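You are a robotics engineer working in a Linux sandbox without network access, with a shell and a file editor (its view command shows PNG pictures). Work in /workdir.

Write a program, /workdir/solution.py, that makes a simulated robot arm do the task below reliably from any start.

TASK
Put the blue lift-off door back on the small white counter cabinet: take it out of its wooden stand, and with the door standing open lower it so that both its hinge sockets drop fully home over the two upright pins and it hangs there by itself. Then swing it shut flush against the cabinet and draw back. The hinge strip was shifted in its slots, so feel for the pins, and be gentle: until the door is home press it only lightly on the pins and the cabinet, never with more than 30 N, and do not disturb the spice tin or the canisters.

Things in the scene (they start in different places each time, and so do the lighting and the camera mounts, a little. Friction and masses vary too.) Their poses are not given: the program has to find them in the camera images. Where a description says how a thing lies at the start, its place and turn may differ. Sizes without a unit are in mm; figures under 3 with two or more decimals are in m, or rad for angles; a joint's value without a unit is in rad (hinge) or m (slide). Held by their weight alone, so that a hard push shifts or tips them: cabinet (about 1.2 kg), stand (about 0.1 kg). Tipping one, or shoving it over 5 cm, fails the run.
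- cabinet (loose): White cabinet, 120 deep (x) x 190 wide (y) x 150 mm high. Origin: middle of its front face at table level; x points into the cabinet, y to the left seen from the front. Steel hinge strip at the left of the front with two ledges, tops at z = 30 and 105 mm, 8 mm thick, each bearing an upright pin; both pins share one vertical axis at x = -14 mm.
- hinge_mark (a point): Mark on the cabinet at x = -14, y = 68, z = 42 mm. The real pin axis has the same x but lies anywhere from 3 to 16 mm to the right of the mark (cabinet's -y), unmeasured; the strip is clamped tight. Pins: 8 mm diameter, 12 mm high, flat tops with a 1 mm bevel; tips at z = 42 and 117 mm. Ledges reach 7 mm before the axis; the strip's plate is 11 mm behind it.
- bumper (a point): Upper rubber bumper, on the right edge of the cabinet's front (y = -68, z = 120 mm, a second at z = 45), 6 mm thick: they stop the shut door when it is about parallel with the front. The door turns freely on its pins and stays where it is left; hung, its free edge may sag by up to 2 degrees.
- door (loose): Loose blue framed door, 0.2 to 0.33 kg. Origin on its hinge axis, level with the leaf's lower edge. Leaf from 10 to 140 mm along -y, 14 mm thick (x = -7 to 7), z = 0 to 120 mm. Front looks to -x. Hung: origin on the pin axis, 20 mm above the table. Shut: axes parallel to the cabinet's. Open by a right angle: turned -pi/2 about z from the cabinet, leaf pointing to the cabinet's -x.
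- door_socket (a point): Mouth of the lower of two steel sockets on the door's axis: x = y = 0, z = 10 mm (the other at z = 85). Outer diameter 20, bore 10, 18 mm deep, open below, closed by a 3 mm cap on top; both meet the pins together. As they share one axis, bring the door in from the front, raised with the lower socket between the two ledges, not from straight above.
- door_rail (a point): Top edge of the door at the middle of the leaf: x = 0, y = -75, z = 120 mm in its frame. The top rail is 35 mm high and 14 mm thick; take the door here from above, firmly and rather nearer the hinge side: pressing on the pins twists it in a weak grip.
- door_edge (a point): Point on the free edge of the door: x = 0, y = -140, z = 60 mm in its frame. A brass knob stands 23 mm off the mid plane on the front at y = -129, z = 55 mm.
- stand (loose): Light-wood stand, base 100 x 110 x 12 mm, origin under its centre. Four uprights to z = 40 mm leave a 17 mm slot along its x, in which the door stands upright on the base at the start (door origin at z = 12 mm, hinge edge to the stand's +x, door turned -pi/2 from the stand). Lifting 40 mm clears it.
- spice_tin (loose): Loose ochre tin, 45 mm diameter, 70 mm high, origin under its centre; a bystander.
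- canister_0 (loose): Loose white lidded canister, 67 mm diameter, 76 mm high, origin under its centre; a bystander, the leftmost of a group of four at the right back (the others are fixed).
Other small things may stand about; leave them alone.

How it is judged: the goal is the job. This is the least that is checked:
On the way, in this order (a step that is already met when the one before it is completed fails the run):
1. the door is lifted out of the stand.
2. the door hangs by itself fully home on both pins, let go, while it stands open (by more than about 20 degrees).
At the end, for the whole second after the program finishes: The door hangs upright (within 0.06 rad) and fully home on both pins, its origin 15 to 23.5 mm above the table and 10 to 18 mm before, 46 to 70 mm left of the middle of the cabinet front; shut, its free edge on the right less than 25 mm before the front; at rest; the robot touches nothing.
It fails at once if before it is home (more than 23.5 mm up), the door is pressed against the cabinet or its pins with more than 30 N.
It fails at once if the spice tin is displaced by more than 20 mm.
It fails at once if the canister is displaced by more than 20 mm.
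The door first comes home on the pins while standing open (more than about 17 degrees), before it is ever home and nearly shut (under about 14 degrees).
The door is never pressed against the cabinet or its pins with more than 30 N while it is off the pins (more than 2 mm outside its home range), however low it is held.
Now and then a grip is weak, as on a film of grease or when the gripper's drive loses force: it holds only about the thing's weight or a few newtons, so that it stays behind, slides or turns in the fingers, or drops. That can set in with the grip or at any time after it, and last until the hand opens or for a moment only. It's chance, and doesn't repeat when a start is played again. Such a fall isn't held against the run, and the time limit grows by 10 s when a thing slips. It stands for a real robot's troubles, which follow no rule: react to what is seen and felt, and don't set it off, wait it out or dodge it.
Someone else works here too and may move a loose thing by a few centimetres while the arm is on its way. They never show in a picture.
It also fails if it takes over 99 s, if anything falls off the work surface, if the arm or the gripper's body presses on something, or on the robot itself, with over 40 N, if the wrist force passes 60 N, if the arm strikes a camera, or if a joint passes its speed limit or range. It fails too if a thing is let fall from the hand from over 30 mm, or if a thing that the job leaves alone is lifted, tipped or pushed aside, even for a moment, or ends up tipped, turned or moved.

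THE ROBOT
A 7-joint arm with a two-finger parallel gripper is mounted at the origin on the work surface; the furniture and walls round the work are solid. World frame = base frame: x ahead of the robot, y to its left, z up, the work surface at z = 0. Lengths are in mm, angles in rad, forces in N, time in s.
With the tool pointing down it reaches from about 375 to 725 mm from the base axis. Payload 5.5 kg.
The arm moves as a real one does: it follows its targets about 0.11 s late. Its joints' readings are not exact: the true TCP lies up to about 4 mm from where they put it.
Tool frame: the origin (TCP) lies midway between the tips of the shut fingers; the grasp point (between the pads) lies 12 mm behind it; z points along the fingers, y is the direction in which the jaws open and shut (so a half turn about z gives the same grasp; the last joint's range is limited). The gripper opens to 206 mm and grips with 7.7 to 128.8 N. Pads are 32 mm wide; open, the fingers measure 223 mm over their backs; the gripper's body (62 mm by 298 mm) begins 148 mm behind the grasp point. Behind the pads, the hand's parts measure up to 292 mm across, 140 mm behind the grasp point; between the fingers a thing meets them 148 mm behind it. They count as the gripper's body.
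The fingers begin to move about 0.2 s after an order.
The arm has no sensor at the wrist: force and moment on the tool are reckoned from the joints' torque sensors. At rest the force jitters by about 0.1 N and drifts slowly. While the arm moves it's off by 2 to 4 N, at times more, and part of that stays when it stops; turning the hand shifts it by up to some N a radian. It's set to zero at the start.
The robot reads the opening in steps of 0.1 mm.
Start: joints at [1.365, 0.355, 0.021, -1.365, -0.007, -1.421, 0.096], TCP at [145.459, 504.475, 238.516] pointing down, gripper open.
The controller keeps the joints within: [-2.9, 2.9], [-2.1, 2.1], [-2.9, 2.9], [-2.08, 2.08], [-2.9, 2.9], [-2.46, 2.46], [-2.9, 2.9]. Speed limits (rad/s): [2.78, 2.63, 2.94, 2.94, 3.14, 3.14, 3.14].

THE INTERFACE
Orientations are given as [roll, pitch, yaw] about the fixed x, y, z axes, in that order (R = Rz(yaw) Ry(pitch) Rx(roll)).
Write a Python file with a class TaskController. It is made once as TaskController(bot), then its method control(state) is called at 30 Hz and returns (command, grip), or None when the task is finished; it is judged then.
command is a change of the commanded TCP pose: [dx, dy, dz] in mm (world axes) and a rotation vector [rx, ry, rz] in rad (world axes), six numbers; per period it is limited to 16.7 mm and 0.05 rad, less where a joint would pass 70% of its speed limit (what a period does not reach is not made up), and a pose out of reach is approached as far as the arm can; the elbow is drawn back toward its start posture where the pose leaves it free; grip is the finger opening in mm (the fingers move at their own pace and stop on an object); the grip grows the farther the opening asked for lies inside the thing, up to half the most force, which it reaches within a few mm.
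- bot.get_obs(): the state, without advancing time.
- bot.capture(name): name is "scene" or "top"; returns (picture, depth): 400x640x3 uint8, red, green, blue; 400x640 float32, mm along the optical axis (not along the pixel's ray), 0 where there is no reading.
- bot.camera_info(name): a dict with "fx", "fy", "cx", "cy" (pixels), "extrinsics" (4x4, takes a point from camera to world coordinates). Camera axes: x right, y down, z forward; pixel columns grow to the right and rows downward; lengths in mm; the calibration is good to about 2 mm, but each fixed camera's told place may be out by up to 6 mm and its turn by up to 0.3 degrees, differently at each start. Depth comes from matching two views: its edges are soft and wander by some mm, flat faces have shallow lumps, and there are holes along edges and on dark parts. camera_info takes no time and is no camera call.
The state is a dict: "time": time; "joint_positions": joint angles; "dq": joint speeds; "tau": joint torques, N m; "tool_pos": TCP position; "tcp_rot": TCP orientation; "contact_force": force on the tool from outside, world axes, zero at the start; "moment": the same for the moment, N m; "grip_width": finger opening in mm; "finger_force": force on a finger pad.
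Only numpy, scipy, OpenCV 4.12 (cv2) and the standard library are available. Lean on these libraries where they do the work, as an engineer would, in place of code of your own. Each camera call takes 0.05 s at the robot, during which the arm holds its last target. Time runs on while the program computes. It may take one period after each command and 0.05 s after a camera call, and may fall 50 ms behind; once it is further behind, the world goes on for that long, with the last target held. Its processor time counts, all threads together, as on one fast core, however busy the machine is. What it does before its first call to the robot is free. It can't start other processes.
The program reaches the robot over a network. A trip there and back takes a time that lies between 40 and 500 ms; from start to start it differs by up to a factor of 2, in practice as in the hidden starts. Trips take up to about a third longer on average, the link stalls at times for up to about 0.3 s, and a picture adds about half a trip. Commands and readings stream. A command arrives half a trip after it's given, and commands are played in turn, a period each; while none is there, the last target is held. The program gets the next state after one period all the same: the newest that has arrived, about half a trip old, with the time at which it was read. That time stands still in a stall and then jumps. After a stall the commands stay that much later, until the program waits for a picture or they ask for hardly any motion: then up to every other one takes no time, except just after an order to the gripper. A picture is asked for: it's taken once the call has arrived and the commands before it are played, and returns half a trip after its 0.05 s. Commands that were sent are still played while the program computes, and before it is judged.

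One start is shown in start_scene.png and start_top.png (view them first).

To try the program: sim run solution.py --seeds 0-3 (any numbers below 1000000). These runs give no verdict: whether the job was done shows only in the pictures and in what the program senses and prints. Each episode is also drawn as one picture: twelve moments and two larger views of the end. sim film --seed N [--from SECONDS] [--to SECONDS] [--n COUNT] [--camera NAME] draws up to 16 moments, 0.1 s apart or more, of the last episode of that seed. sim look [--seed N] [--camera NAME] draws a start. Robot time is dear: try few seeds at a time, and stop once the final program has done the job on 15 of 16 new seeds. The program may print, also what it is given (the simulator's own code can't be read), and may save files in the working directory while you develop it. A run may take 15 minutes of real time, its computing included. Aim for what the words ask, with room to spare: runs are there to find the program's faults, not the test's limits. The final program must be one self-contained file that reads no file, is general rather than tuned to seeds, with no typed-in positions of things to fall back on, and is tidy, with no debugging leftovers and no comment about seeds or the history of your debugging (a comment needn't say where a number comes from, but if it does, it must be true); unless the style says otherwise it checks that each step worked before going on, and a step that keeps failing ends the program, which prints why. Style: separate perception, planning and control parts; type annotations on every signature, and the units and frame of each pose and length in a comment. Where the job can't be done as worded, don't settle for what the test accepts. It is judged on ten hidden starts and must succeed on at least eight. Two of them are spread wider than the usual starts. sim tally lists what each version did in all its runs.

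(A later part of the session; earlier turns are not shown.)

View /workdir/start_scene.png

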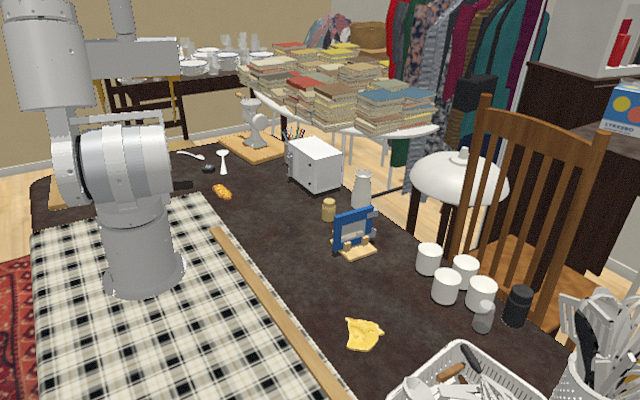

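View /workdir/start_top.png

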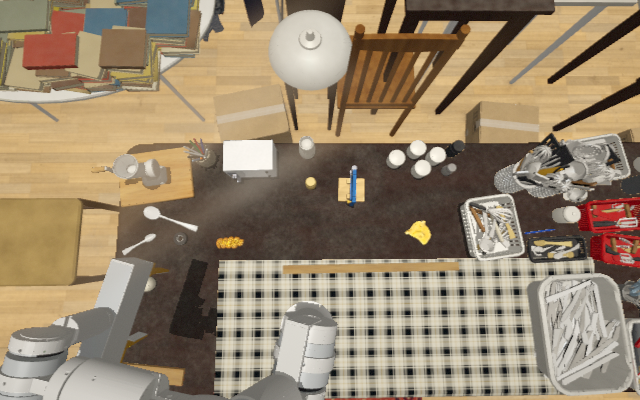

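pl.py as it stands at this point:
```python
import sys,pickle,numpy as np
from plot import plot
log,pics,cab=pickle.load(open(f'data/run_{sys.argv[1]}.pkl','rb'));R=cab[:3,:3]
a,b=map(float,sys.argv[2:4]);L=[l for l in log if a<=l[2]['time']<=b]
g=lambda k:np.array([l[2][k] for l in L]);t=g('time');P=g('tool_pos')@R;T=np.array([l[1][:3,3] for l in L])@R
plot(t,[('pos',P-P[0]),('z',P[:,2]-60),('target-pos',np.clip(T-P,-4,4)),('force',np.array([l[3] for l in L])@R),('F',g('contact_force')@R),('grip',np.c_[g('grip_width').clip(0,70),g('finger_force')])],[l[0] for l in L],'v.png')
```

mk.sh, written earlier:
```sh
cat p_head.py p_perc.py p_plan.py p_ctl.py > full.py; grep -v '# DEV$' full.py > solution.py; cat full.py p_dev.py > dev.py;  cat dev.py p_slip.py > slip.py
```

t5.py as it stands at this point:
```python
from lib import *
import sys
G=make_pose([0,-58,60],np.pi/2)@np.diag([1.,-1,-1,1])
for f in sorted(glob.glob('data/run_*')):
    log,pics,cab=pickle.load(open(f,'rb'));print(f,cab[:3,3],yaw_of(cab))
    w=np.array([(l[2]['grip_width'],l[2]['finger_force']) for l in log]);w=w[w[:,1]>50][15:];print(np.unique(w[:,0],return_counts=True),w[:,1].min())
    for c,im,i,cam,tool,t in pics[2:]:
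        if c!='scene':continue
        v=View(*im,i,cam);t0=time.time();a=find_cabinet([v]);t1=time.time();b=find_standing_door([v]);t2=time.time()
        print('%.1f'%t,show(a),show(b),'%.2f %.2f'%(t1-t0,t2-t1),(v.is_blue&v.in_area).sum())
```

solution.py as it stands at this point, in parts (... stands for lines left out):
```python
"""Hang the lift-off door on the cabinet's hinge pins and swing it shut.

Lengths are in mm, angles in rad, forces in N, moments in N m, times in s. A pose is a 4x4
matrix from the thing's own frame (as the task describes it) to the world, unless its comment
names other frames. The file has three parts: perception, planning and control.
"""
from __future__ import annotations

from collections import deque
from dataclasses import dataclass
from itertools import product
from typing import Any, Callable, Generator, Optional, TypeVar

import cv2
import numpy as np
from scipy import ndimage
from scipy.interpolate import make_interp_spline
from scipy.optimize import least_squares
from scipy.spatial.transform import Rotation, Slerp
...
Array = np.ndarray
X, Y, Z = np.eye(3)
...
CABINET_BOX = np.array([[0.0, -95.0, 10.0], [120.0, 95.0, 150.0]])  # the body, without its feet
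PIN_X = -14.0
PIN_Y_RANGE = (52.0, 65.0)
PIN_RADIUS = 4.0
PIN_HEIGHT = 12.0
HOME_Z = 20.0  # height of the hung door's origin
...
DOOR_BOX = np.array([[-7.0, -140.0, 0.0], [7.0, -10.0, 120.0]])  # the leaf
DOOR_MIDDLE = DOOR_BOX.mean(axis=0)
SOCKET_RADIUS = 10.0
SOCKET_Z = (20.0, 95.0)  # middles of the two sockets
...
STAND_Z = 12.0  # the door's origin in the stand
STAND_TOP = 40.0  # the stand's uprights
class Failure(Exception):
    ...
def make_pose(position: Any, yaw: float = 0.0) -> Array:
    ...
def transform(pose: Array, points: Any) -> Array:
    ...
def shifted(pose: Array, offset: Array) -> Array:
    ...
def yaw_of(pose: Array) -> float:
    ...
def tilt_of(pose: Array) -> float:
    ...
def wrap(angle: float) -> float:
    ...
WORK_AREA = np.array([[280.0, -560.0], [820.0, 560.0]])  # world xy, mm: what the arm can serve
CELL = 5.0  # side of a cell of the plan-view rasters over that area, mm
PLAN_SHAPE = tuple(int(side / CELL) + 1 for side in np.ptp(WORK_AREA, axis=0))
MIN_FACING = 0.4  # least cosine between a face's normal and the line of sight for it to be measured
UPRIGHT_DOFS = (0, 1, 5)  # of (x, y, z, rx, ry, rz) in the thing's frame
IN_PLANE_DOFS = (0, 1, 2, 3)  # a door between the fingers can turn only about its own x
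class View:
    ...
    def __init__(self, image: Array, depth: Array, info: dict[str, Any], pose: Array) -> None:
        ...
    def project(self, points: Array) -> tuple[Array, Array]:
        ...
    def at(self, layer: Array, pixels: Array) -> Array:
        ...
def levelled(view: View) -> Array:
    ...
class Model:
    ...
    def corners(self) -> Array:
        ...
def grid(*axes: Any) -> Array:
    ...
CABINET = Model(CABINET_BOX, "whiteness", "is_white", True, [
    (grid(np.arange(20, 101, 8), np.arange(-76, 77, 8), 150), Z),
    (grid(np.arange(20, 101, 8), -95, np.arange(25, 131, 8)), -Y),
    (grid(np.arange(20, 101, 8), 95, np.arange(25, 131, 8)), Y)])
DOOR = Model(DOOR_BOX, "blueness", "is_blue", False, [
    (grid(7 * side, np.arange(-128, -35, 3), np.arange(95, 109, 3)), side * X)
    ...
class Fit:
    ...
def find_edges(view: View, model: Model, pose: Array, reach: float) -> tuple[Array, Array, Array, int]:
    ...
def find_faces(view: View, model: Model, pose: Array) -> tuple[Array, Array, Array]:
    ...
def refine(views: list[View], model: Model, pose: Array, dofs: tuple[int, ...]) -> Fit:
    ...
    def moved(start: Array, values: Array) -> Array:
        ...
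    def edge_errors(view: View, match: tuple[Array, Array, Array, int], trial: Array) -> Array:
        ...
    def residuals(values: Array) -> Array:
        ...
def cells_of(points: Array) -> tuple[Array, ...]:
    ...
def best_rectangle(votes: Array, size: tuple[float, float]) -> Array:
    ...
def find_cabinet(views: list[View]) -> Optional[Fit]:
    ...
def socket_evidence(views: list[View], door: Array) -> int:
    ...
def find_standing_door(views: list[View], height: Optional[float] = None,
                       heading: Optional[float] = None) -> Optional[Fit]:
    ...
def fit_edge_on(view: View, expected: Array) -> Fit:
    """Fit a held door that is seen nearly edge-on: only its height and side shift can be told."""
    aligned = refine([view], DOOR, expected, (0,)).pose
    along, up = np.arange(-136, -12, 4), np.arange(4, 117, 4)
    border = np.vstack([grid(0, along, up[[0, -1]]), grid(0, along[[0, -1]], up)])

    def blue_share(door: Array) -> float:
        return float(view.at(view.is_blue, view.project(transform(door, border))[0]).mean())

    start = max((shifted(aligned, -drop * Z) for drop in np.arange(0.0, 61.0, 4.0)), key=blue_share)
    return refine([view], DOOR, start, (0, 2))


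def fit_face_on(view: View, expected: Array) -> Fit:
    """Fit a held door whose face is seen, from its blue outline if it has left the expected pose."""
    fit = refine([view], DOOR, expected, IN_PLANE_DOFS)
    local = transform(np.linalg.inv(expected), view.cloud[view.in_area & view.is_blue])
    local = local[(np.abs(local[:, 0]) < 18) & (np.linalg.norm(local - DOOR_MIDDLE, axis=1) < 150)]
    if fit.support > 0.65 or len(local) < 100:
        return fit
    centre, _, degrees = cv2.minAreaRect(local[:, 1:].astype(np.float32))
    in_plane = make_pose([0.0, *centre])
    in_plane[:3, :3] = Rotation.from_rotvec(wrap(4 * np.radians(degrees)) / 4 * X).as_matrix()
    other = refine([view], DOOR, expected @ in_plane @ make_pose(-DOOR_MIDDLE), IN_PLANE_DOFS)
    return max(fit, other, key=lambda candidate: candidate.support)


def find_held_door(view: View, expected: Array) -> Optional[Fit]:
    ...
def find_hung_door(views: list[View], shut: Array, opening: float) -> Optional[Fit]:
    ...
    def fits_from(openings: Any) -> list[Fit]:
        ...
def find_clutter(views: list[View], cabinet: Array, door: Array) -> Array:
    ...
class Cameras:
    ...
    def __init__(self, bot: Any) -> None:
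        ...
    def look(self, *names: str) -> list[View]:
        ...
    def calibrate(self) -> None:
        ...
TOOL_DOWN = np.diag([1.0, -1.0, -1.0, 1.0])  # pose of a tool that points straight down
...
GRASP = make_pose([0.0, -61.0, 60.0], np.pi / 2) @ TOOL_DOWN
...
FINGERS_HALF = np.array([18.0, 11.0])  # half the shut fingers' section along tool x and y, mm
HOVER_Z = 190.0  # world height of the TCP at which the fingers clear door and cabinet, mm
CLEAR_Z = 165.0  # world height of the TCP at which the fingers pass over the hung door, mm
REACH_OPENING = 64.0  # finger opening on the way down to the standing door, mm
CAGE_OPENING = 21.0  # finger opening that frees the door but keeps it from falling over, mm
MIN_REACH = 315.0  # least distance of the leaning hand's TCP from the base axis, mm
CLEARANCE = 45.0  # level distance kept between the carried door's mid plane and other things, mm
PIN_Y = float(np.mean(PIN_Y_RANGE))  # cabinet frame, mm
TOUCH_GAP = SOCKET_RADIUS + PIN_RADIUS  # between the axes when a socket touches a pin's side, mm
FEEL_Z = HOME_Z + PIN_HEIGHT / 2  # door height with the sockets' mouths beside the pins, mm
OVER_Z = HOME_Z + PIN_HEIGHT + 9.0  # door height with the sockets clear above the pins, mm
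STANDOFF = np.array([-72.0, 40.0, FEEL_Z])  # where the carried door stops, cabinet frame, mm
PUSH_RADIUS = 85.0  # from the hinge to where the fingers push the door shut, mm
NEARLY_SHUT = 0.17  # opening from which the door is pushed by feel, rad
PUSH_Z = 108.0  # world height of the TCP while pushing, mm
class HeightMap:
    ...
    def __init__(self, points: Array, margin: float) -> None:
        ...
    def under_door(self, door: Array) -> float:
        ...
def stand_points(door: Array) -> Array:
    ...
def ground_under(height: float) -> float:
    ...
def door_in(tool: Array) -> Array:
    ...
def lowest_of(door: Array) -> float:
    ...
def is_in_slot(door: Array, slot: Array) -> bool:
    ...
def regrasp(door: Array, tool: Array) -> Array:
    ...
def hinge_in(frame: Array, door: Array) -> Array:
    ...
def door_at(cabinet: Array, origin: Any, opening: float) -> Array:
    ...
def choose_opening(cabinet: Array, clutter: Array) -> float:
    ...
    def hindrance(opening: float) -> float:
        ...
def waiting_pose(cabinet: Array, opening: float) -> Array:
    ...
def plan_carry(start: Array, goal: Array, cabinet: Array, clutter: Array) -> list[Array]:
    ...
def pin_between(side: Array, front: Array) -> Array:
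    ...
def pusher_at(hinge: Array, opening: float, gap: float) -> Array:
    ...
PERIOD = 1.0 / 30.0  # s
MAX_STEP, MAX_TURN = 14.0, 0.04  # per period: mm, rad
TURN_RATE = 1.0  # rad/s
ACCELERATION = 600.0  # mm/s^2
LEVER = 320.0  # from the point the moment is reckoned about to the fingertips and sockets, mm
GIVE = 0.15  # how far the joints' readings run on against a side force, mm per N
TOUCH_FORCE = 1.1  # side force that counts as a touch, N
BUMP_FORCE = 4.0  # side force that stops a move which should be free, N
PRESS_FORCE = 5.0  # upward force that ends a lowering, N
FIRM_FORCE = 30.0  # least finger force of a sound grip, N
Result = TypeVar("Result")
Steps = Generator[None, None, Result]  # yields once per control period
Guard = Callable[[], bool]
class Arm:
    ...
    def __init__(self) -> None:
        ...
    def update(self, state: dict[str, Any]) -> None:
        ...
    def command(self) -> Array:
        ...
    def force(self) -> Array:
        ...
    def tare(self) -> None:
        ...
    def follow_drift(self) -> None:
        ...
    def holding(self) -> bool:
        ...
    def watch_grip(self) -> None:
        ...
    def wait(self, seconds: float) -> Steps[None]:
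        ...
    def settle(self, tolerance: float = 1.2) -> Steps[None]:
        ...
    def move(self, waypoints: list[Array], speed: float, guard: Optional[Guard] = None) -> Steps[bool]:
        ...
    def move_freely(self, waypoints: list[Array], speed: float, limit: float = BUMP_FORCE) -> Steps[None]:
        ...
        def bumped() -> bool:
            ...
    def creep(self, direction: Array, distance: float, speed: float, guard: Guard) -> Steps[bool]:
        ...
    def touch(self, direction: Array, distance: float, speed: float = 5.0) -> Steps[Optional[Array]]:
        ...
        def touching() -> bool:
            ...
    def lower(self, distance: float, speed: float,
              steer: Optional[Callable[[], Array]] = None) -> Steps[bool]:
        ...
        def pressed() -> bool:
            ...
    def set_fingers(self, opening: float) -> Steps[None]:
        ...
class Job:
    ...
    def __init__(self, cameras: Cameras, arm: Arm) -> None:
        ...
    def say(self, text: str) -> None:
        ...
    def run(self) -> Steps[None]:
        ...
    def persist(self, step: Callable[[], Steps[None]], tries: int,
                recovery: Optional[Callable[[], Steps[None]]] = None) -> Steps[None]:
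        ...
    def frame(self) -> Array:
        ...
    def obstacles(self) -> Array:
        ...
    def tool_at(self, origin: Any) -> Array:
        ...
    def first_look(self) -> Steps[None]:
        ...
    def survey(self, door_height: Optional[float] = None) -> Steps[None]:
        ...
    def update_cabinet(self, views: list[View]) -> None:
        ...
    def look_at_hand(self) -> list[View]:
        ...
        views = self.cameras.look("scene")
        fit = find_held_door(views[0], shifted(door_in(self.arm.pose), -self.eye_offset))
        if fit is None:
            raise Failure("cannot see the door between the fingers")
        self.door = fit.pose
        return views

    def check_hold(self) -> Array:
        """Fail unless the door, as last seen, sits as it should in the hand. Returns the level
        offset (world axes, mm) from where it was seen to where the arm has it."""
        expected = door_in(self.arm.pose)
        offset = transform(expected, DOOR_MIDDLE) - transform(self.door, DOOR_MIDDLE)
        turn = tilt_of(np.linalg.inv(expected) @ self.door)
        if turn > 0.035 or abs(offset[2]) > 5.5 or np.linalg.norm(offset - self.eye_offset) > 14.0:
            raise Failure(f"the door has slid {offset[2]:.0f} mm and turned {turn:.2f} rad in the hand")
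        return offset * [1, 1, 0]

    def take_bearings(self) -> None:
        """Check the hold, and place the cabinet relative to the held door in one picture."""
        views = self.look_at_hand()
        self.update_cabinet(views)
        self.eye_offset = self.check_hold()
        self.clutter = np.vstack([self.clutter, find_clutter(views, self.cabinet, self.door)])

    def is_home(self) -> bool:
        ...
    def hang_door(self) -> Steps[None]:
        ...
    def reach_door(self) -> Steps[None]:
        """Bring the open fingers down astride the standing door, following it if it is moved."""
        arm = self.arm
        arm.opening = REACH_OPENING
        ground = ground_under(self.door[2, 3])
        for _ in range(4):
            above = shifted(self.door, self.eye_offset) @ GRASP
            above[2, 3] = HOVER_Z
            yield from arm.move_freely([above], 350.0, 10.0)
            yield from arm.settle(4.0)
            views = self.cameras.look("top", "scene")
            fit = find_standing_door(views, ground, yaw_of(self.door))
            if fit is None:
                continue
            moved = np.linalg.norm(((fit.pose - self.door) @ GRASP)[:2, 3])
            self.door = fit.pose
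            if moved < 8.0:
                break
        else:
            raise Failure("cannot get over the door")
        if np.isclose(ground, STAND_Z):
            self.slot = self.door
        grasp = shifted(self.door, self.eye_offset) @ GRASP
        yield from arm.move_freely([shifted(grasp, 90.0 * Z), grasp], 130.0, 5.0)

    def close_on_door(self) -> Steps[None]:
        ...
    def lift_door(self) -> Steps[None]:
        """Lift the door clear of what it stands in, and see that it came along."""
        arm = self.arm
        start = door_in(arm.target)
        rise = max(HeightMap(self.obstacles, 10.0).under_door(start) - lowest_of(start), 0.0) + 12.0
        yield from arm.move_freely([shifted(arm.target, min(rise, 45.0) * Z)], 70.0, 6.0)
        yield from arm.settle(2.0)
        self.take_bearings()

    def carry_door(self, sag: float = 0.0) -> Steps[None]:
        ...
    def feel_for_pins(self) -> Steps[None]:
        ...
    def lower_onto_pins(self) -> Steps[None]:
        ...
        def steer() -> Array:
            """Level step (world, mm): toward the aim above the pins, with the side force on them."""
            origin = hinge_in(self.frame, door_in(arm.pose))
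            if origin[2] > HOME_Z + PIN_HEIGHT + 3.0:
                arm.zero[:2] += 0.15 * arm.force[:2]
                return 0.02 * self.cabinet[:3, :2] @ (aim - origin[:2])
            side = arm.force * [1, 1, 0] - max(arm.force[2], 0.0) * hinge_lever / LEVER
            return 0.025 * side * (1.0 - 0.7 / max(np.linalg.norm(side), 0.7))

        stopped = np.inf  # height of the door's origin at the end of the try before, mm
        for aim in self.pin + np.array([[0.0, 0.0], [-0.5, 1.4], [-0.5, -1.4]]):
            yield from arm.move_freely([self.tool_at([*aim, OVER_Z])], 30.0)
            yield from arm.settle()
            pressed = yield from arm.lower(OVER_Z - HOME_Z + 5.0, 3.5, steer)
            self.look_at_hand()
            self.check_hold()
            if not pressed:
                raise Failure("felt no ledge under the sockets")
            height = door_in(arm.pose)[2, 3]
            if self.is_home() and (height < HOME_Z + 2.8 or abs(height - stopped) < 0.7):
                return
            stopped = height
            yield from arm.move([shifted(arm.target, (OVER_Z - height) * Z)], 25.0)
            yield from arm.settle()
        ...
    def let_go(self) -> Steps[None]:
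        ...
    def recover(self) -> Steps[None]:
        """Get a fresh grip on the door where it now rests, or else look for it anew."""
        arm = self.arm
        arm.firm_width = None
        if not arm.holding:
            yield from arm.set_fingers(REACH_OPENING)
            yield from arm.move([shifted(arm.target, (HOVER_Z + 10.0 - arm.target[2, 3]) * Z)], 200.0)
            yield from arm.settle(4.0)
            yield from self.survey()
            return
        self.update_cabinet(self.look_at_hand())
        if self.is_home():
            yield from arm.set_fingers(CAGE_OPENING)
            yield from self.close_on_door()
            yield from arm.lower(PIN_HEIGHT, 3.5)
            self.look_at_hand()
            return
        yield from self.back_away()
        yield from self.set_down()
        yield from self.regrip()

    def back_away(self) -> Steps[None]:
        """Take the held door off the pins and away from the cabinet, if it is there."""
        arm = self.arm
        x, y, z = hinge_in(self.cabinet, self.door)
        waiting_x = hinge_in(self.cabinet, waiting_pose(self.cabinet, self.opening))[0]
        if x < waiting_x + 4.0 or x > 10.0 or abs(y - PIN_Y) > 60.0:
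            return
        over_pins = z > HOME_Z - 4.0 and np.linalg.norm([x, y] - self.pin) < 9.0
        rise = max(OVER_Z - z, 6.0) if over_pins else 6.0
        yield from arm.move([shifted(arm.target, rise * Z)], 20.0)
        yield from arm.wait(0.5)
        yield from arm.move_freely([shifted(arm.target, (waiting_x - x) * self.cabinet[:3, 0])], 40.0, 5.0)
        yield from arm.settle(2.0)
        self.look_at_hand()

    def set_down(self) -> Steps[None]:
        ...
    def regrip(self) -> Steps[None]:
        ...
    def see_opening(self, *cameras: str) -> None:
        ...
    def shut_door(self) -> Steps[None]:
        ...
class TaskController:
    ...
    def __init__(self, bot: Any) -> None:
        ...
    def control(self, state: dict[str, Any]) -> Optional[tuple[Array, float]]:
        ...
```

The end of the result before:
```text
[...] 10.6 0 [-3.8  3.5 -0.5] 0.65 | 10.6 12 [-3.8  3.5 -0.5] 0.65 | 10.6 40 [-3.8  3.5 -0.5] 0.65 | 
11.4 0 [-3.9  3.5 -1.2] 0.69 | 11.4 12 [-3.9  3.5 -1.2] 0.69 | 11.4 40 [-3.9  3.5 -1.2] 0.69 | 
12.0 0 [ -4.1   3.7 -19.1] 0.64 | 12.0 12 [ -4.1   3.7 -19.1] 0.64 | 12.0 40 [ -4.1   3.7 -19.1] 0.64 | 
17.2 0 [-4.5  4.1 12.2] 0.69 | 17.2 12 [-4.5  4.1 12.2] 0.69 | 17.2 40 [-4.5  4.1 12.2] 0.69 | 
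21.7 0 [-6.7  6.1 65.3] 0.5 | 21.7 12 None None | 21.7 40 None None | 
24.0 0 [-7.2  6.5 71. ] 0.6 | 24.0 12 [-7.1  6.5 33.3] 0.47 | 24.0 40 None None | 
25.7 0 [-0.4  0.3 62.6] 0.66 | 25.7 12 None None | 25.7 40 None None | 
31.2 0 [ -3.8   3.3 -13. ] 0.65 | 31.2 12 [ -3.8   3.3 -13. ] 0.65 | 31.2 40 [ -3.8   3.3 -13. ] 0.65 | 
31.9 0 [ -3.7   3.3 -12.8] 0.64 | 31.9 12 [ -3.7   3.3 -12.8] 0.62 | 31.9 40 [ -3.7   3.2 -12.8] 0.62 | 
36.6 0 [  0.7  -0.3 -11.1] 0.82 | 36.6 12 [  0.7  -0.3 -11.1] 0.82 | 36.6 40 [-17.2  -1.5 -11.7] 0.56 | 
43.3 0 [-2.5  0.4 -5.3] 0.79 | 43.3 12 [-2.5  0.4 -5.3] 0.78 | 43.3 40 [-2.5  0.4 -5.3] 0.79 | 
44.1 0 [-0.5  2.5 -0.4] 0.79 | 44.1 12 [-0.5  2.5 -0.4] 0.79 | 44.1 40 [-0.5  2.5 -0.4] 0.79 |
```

```bash
cd /workdir; python3 - <<'E'
def R(a,b):
    global s
    assert a in s,a
    s=s.replace(a,b)
def B(a,b,new):
    global s
    i=s.index(a);j=s.index(b,i);s=s[:i]+new+s[j:]
s=open('p_perc.py').read()
B('    along, up = np.arange(-136','def fit_face_on','''    drops = np.arange(-20.0, 62.0, 0.5)  # mm
    pixels, _ = view.project(transform(aligned, DOOR.corners()))
    scores = []
    blue = cv2.findNonZero((view.is_blue & view.in_area).astype(np.uint8))
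    for drop in drops:
        pass


''') if False else None
B('    along, up = np.arange(-136','def fit_face_on','''    section = grid(0, np.arange(-138, -10, 4), np.arange(2, 120, 4))  # the leaf's mid plane

    def overlap(drop: float) -> int:
        """Blue pixels less other pixels that the door would cover, `drop` mm lower."""
        pixels = np.unique(np.rint(view.project(transform(aligned, section) - drop * Z)[0]), axis=0)
        return 2 * int(view.at(view.is_blue, pixels).sum()) - len(pixels)

    drops = np.arange(-20.0, 62.0)
    scores = ndimage.gaussian_filter1d([float(overlap(drop)) for drop in drops], 2.0)
    return refine([view], DOOR, shifted(aligned, -drops[scores.argmax()] * Z), (0,))


''')
open('p_perc.py','w').write(s)
s=open('p_ctl.py').read()
B("            moved = np.linalg.norm(((fit","        else:\n            raise Failure(\"cannot get over",'''            moved = transform(fit.pose, DOOR.corners()) - transform(self.door, DOOR.corners())
            if np.linalg.norm(moved, axis=1).max() < 10.0:
                break
            self.door = fit.pose
''')
open('p_ctl.py','w').write(s)
E
sh mk.sh; cat > t7.py <<'E'
exec(open('solution.py').read().replace('from __future__ import annotations',''))
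import glob,pickle,time
np.set_printoptions(precision=1,suppress=True,linewidth=200)
for fn in sorted(glob.glob('data/run_*')):
  log,pics,cab=pickle.load(open(fn,'rb'));ed='320.40' in fn
  for c,im,i,cam,tool,t in pics[6:7+12*ed]:
    if c=='scene':
        v=View(*im,i,cam);D=door_in(tool)
        if not ed and abs(D[2,2])<.999: D=tool@np.linalg.inv(make_pose([0,-58,60],np.pi/2)@TOOL_DOWN)
        s_=v.pose[:3,3]-D[:3,3];print(fn[9:15],'%.1f z%.0f cos %.2f'%(t,D[2,3],abs(s_@D[:3,0])/np.linalg.norm(s_)),end=' ')
        for up in(0,30):
            t0=time.time();f=fit_edge_on(v,shifted(D,up*Z));print(transform(D,DOOR_MIDDLE)-transform(f.pose,DOOR_MIDDLE),round(f.support,2),end=' | ')
        print('%.2f'%(time.time()-t0))
E
python3 t7.py
```

```text
317.74 8.4 z53 cos 0.56 [ 0.5 -1.2  1. ] 0.83 | [ 0.5 -1.2  1. ] 0.83 | 0.08
319.01 10.9 z53 cos 0.74 [-0.6 -1.6  2. ] 0.81 | [-0.6 -1.6  2. ] 0.81 | 0.09
320.40 10.6 z53 cos 0.03 [-3.8  3.5 -0. ] 0.67 | [-3.8  3.5 -0. ] 0.67 | 0.09
320.40 11.4 z53 cos 0.03 [-3.8  3.5  1. ] 0.69 | [-3.8  3.5 -0. ] 0.68 | 0.09
320.40 12.0 z52 cos 0.03 [-3.7  3.4  2. ] 0.62 | [-3.7  3.3  3. ] 0.65 | 0.09
320.40 17.2 z30 cos 0.03 [-4.5  4.1 13. ] 0.69 | [-4.5  4.1 13. ] 0.69 | 0.09
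320.40 21.7 z171 cos 0.03 [-6.7  6.1 61. ] 0.48 | [-6.8  6.2 31. ] 0.4 | 0.10
320.40 24.0 z140 cos 0.03 [-7.1  6.5 61. ] 0.59 | [ 4.9 -4.5 20. ] 0.12 | 0.10
320.40 25.7 z130 cos 0.01 [-0.4  0.4 61. ] 0.67 | [-0.7  0.6 31. ] 0.5 | 0.10
320.40 31.2 z48 cos 0.01 [ -3.7   3.3 -12. ] 0.67 | [ -3.7   3.3 -11. ] 0.67 | 0.13
320.40 31.9 z48 cos 0.01 [ -3.7   3.3 -13. ] 0.64 | [ -3.7   3.3 -13. ] 0.64 | 0.10
320.40 36.6 z26 cos 0.76 [  2.4 -22.9   3. ] 0.5 | [ 0.4 -3.7 -8. ] 0.83 | 0.11
320.40 43.3 z-5 cos 0.75 [ 1.  -9.8  2. ] 0.44 | [-0.2  2.1 -6. ] 0.74 | 0.10
321.06 10.0 z53 cos 0.77 [-0.4 -1.1  1. ] 0.83 | [-0.4 -1.1  1. ] 0.83 | 0.09
324.73 8.8 z53 cos 0.76 [ 0.1 -0.9 -0. ] 0.77 | [ 0.  -0.2 -1. ] 0.72 | 0.09
327.92 10.1 z25 cos 0.70 [ 0.4  1.6 -2. ] 0.7 | [ 0.4  1.6 -2. ] 0.7 | 0.09
329.81 9.3 z25 cos 0.61 [-0.1  1.6 -1. ] 0.6 | [-0.2  2.4 -2. ] 0.55 | 0.09
332.75 11.2 z53 cos 0.57 [-0.   0.5  4. ] 0.74 | [-0.   0.1  5. ] 0.68 | 0.09
343.53 7.8 z25 cos 0.52 [ 0.5 -0.9 -1. ] 0.63 | [ 0.5 -1.  -0. ] 0.66 | 0.10
343.76 9.1 z25 cos 0.48 [-1.9  5.8 -3. ] 0.55 | [-1.9  5.8 -3. ] 0.55 | 0.10
343.90 8.6 z53 cos 0.82 [-0.3 -2.5  1. ] 0.8 | [-0.4 -4.   2. ] 0.78 | 0.08
344.85 8.6 z53 cos 0.80 [0.  0.7 1. ] 0.85 | [0.  0.7 1. ] 0.85 | 0.11
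345.06 9.5 z25 cos 0.87 [-0.8 -1.4 -1. ] 0.81 | [  0.5   0.8 -12. ] 0.39 | 0.11
345.72 10.9 z53 cos 0.52 [ 0.5 -3.   5. ] 0.6 | [ 0.5 -3.   5. ] 0.6 | 0.07
```

```bash
cd /workdir; python3 - <<'E'
def R(a,b):
    global s
    assert a in s,a
    s=s.replace(a,b)
s=open('p_ctl.py').read()
R('''    def check_hold(self) -> Array:
        """Fail unless the door, as last seen, sits as it should in the hand. Returns the level
        offset (world axes, mm) from where it was seen to where the arm has it."""''','''    def check_hold(self, max_slide: float = 5.5, max_turn: float = 0.035) -> Array:
        """Fail if the door, as last seen, has slid (mm) or turned (rad) too far in the hand. Returns
        the level offset (world axes, mm) from where it was seen to where the arm has it."""''')
R("if turn > 0.035 or abs(offset[2]) > 5.5 or np.linalg.norm(offset - self.eye_offset) > 14.0:","if turn > max_turn or abs(offset[2]) > max_slide or np.linalg.norm(offset - self.eye_offset) > 15.0:")
R('''    def take_bearings(self) -> None:
        """Check the hold, and place the cabinet relative to the held door in one picture."""''','''    def take_bearings(self, *tolerances: float) -> None:
        """Place the cabinet relative to the held door in one picture, and check the hold to the
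        `tolerances` (mm, rad) of `check_hold`."""''')
R("self.eye_offset = self.check_hold()","self.eye_offset = self.check_hold(*tolerances)")
R('''        yield from arm.settle(2.0)
        self.take_bearings()''','''        yield from arm.settle(2.0)
        self.take_bearings(8.0, 0.06)''')
open('p_ctl.py','w').write(s)
E
sed -i "s/^SC=.*/SC={'320.40':('lift_door',0.75,.2,True)}/" p_slip.py; sh mk.sh; awk 'length>110' solution.py; sim run slip.py --seeds 107;  sim run dev.py --seeds 107
```

```text
seed 107: ran (56.13 s, 1.52 s of it while the program computed)
  peaks (forces smoothed over 0.04 s; joint_speed as a share of its limit): {'wrist_N': 11.61, 'joint_speed': 0.29}
  printed:
    key 320.40
       induced at 10.0167
     10.3 s: hold off [-2.8  2.5 36. ] turn 0.000 w 13.05
     10.3 s: hang_door, try 1: the door has slid 36 mm and turned 0.00 rad in the hand
     11.1 s: set down ground 12.0 gap -1.1 tilt 0.00 z 53.3
     11.7 s: settled [670.3 -80.2   7.6] tilt 0.001
     13.3 s: settled [669.9 -80.    7.3] tilt 0.001
     16.3 s: hold off [-3.7  3.3  3. ] turn 0.000 w 13.05
     16.3 s: opening 1.57 route z [52, 52, 26, 26, 26, 26, 26, 26, 26, 26, 26]
     20.9 s: hold off [5.2 0.2 0.3] turn 0.022 w 13.05
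     32.2 s: felt the pins at x = -14.0, y = 63.3 mm on the cabinet
     33.2 s: hold off [ 5.3  1.7 -0.7] turn 0.021 w 13.05
     41.8 s: lowered True [-13.6  63.6  19.3] seen [-14.3  62.4  21.4] 0.021
     41.8 s: hold off [ 5.8  1.5 -0.6] turn 0.020 w 13.05
     42.6 s: loose [-14.1  62.2  21.5] 0.040
     42.6 s: the door hangs on the pins
     44.6 s: seen [-15.9  64.9  20. ] opening 1.509 sup 0.93
     52.3 s: shut [-7.9 -6.1 -0.4]
     53.9 s: seen [-13.9  59.8  20. ] opening 0.025 sup 0.89
     53.9 s: done: the door hangs on its pins, shut
seed 107 drawn, picture: /workdir/pics/film_46_107.png
1 run
seed 107: ran (67.26 s, 1.62 s of it while the program computed)
  peaks (forces smoothed over 0.04 s; joint_speed as a share of its limit): {'wrist_N': 25.47, 'joint_speed': 0.29}
  printed:
    key 320.40
     10.4 s: hold off [-3.8  3.5 -1. ] turn 0.000 w 13.05
     10.4 s: opening 1.57 route z [52, 52, 26, 26, 26, 26, 26, 26, 26, 26, 26]
     14.1 s: hang_door, try 1: the grip gave way (opening 13.2 mm, 22 N)
     14.5 s: set down ground 0.0 gap 20.5 tilt 0.06 z 27.3
     18.5 s: settled [377.6 170.8   1.5] tilt 0.029
     19.3 s: settled [377.8 171.2   1.4] tilt 0.029
     22.7 s: hold off [-2.3  1.7 -0.4] turn 0.028 w 13.05
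     22.7 s: opening 1.57 route z [26, 26, 26, 26, 26, 26, 26, 26, 26, 26, 26]
     24.5 s: hold off [-0.9  0.9 -0.7] turn 0.010 w 13.05
     35.3 s: felt the pins at x = -14.5, y = 61.1 mm on the cabinet
     36.1 s: hold off [-1.3  0.4 -0.1] turn 0.014 w 13.05
     44.6 s: lowered True [-15.5  60.9  18.4] seen [-16.5  59.8  21.8] 0.038
     44.6 s: hold off [ 0.1  2.1 -0.6] turn 0.037 w 13.05
     44.6 s: hang_door, try 2: the door has slid -1 mm and turned 0.04 rad in the hand
     47.5 s: hang_door, try 3: the grip is weak (8 N)
     51.7 s: loose [-14.4  60.8  21.5] 0.037
     51.7 s: the door hangs on the pins
     53.7 s: seen [-15.9  63.4  20. ] opening 1.524 sup 0.91
     63.4 s: shut [-1.6 -6.1 -0.4]
     65.0 s: seen [-13.7  58.8  20. ] opening 0.028 sup 0.89
     65.0 s: done: the door hangs on its pins, shut
seed 107 drawn, picture: /workdir/pics/film_47_107.png
1 run
```

```bash
cd /workdir; python3 pl.py 320.40 36 53
```

View /workdir/v.png

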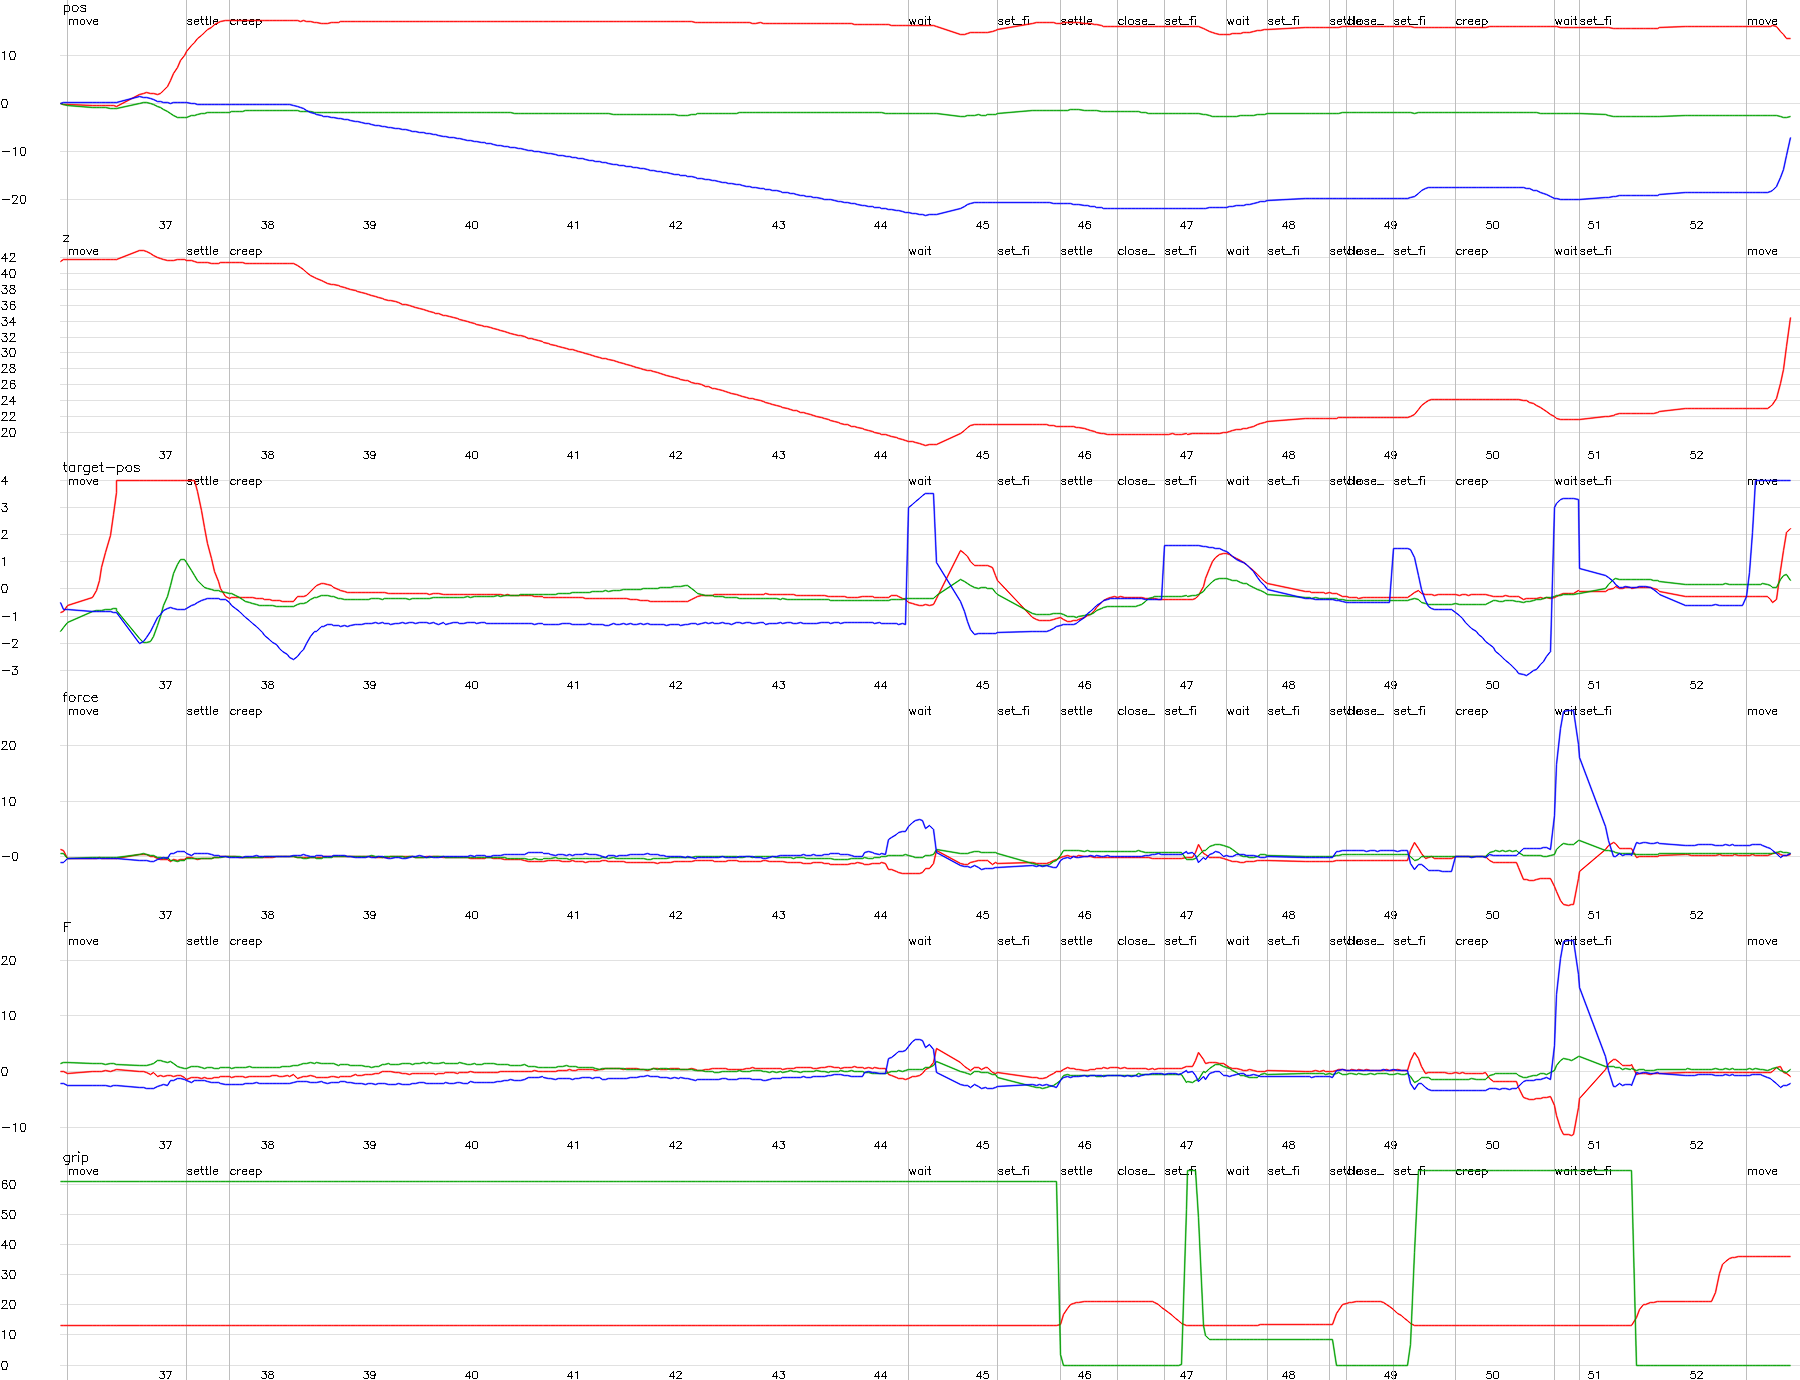

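```bash
cd /workdir; python3 - <<'E'
def R(a,b):
    global s
    assert a in s,a
    s=s.replace(a,b)
s=open('p_ctl.py').read()
R("arm.lower(PIN_HEIGHT, 3.5)","arm.lower(8.0, 1.5)  # it may have stuck on its way down")
R('''            self.check_hold()
            if not pressed:
''','''            if not pressed:
''')
R('''                return
            stopped = height
''','''                return
            self.check_hold()
            stopped = height
''')
open('p_ctl.py','w').write(s)
E
sh mk.sh; md5sum solution.py; sim run solution.py --seeds 200-207
```

```text
6fa61e096a42e90203a17735b2763453  solution.py
seed 200: ran (49.19 s, 1.02 s of it while the program computed)
  peaks (forces smoothed over 0.04 s; joint_speed as a share of its limit): {'wrist_N': 10.97, 'joint_speed': 0.29}
  printed:
     23.3 s: felt the pins at x = -14.0, y = 51.0 mm on the cabinet
     33.1 s: the door hangs on the pins
     46.9 s: done: the door hangs on its pins, shut
seed 201: ran (51.9 s, 0.97 s of it while the program computed)
  peaks (forces smoothed over 0.04 s; joint_speed as a share of its limit): {'wrist_N': 9.55, 'joint_speed': 0.31}
  printed:
     27.2 s: felt the pins at x = -12.6, y = 64.9 mm on the cabinet
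     36.8 s: the door hangs on the pins
     49.7 s: done: the door hangs on its pins, shut
seed 202: ran (50.57 s, 1.05 s of it while the program computed)
  peaks (forces smoothed over 0.04 s; joint_speed as a share of its limit): {'wrist_N': 4.73, 'joint_speed': 0.38}
  printed:
     26.0 s: felt the pins at x = -12.3, y = 59.3 mm on the cabinet
     35.7 s: the door hangs on the pins
     48.3 s: done: the door hangs on its pins, shut
seed 203: ran (47.27 s, 0.98 s of it while the program computed)
  peaks (forces smoothed over 0.04 s; joint_speed as a share of its limit): {'wrist_N': 7.35, 'joint_speed': 0.28}; upsets: ['cabinet was moved 23 mm at 13.1 s']
  printed:
     23.0 s: felt the pins at x = -15.4, y = 52.7 mm on the cabinet
     32.7 s: the door hangs on the pins
     45.2 s: done: the door hangs on its pins, shut
seed 204: ran (49.77 s, 0.97 s of it while the program computed)
  peaks (forces smoothed over 0.04 s; joint_speed as a share of its limit): {'wrist_N': 6.66, 'joint_speed': 0.3}
  printed:
     25.4 s: felt the pins at x = -14.3, y = 64.9 mm on the cabinet
     35.0 s: the door hangs on the pins
     47.6 s: done: the door hangs on its pins, shut
seed 205: ran (63.05 s, 1.41 s of it while the program computed)
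  peaks (forces smoothed over 0.04 s; joint_speed as a share of its limit): {'wrist_N': 7.44, 'joint_speed': 0.32}; upsets: ['cabinet was moved 21 mm at 26.0 s']
  printed:
     11.8 s: hang_door, try 1: the grip gave way (opening 13.2 mm, 20 N)
     37.1 s: felt the pins at x = -14.1, y = 54.2 mm on the cabinet
     46.7 s: the door hangs on the pins
     60.9 s: done: the door hangs on its pins, shut
seed 206: ran (51.38 s, 1.02 s of it while the program computed)
  peaks (forces smoothed over 0.04 s; joint_speed as a share of its limit): {'wrist_N': 7.82, 'joint_speed': 0.28}; upsets: ['cabinet was moved 22 mm at 13.3 s']
  printed:
     26.0 s: felt the pins at x = -12.9, y = 64.5 mm on the cabinet
     35.7 s: the door hangs on the pins
     49.2 s: done: the door hangs on its pins, shut
seed 207: ran (53.5 s, 1.12 s of it while the program computed)
  peaks (forces smoothed over 0.04 s; joint_speed as a share of its limit): {'wrist_N': 5.81, 'joint_speed': 0.33}; upsets: ['cabinet was moved 16 mm at 15.6 s']
  printed:
      8.6 s: hang_door, try 1: the grip is weak (30 N)
     28.1 s: felt the pins at x = -13.8, y = 57.2 mm on the cabinet
     38.2 s: the door hangs on the pins
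     51.4 s: done: the door hangs on its pins, shut
seed 200 drawn, picture: /workdir/pics/film_55_200.png
seed 201 drawn, picture: /workdir/pics/film_55_201.png
seed 202 drawn, picture: /workdir/pics/film_55_202.png
seed 203 drawn, picture: /workdir/pics/film_55_203.png
seed 204 drawn, picture: /workdir/pics/film_55_204.png
seed 205 drawn, picture: /workdir/pics/film_55_205.png
seed 206 drawn, picture: /workdir/pics/film_55_206.png
seed 207 drawn, picture: /workdir/pics/film_55_207.png
8 run
```

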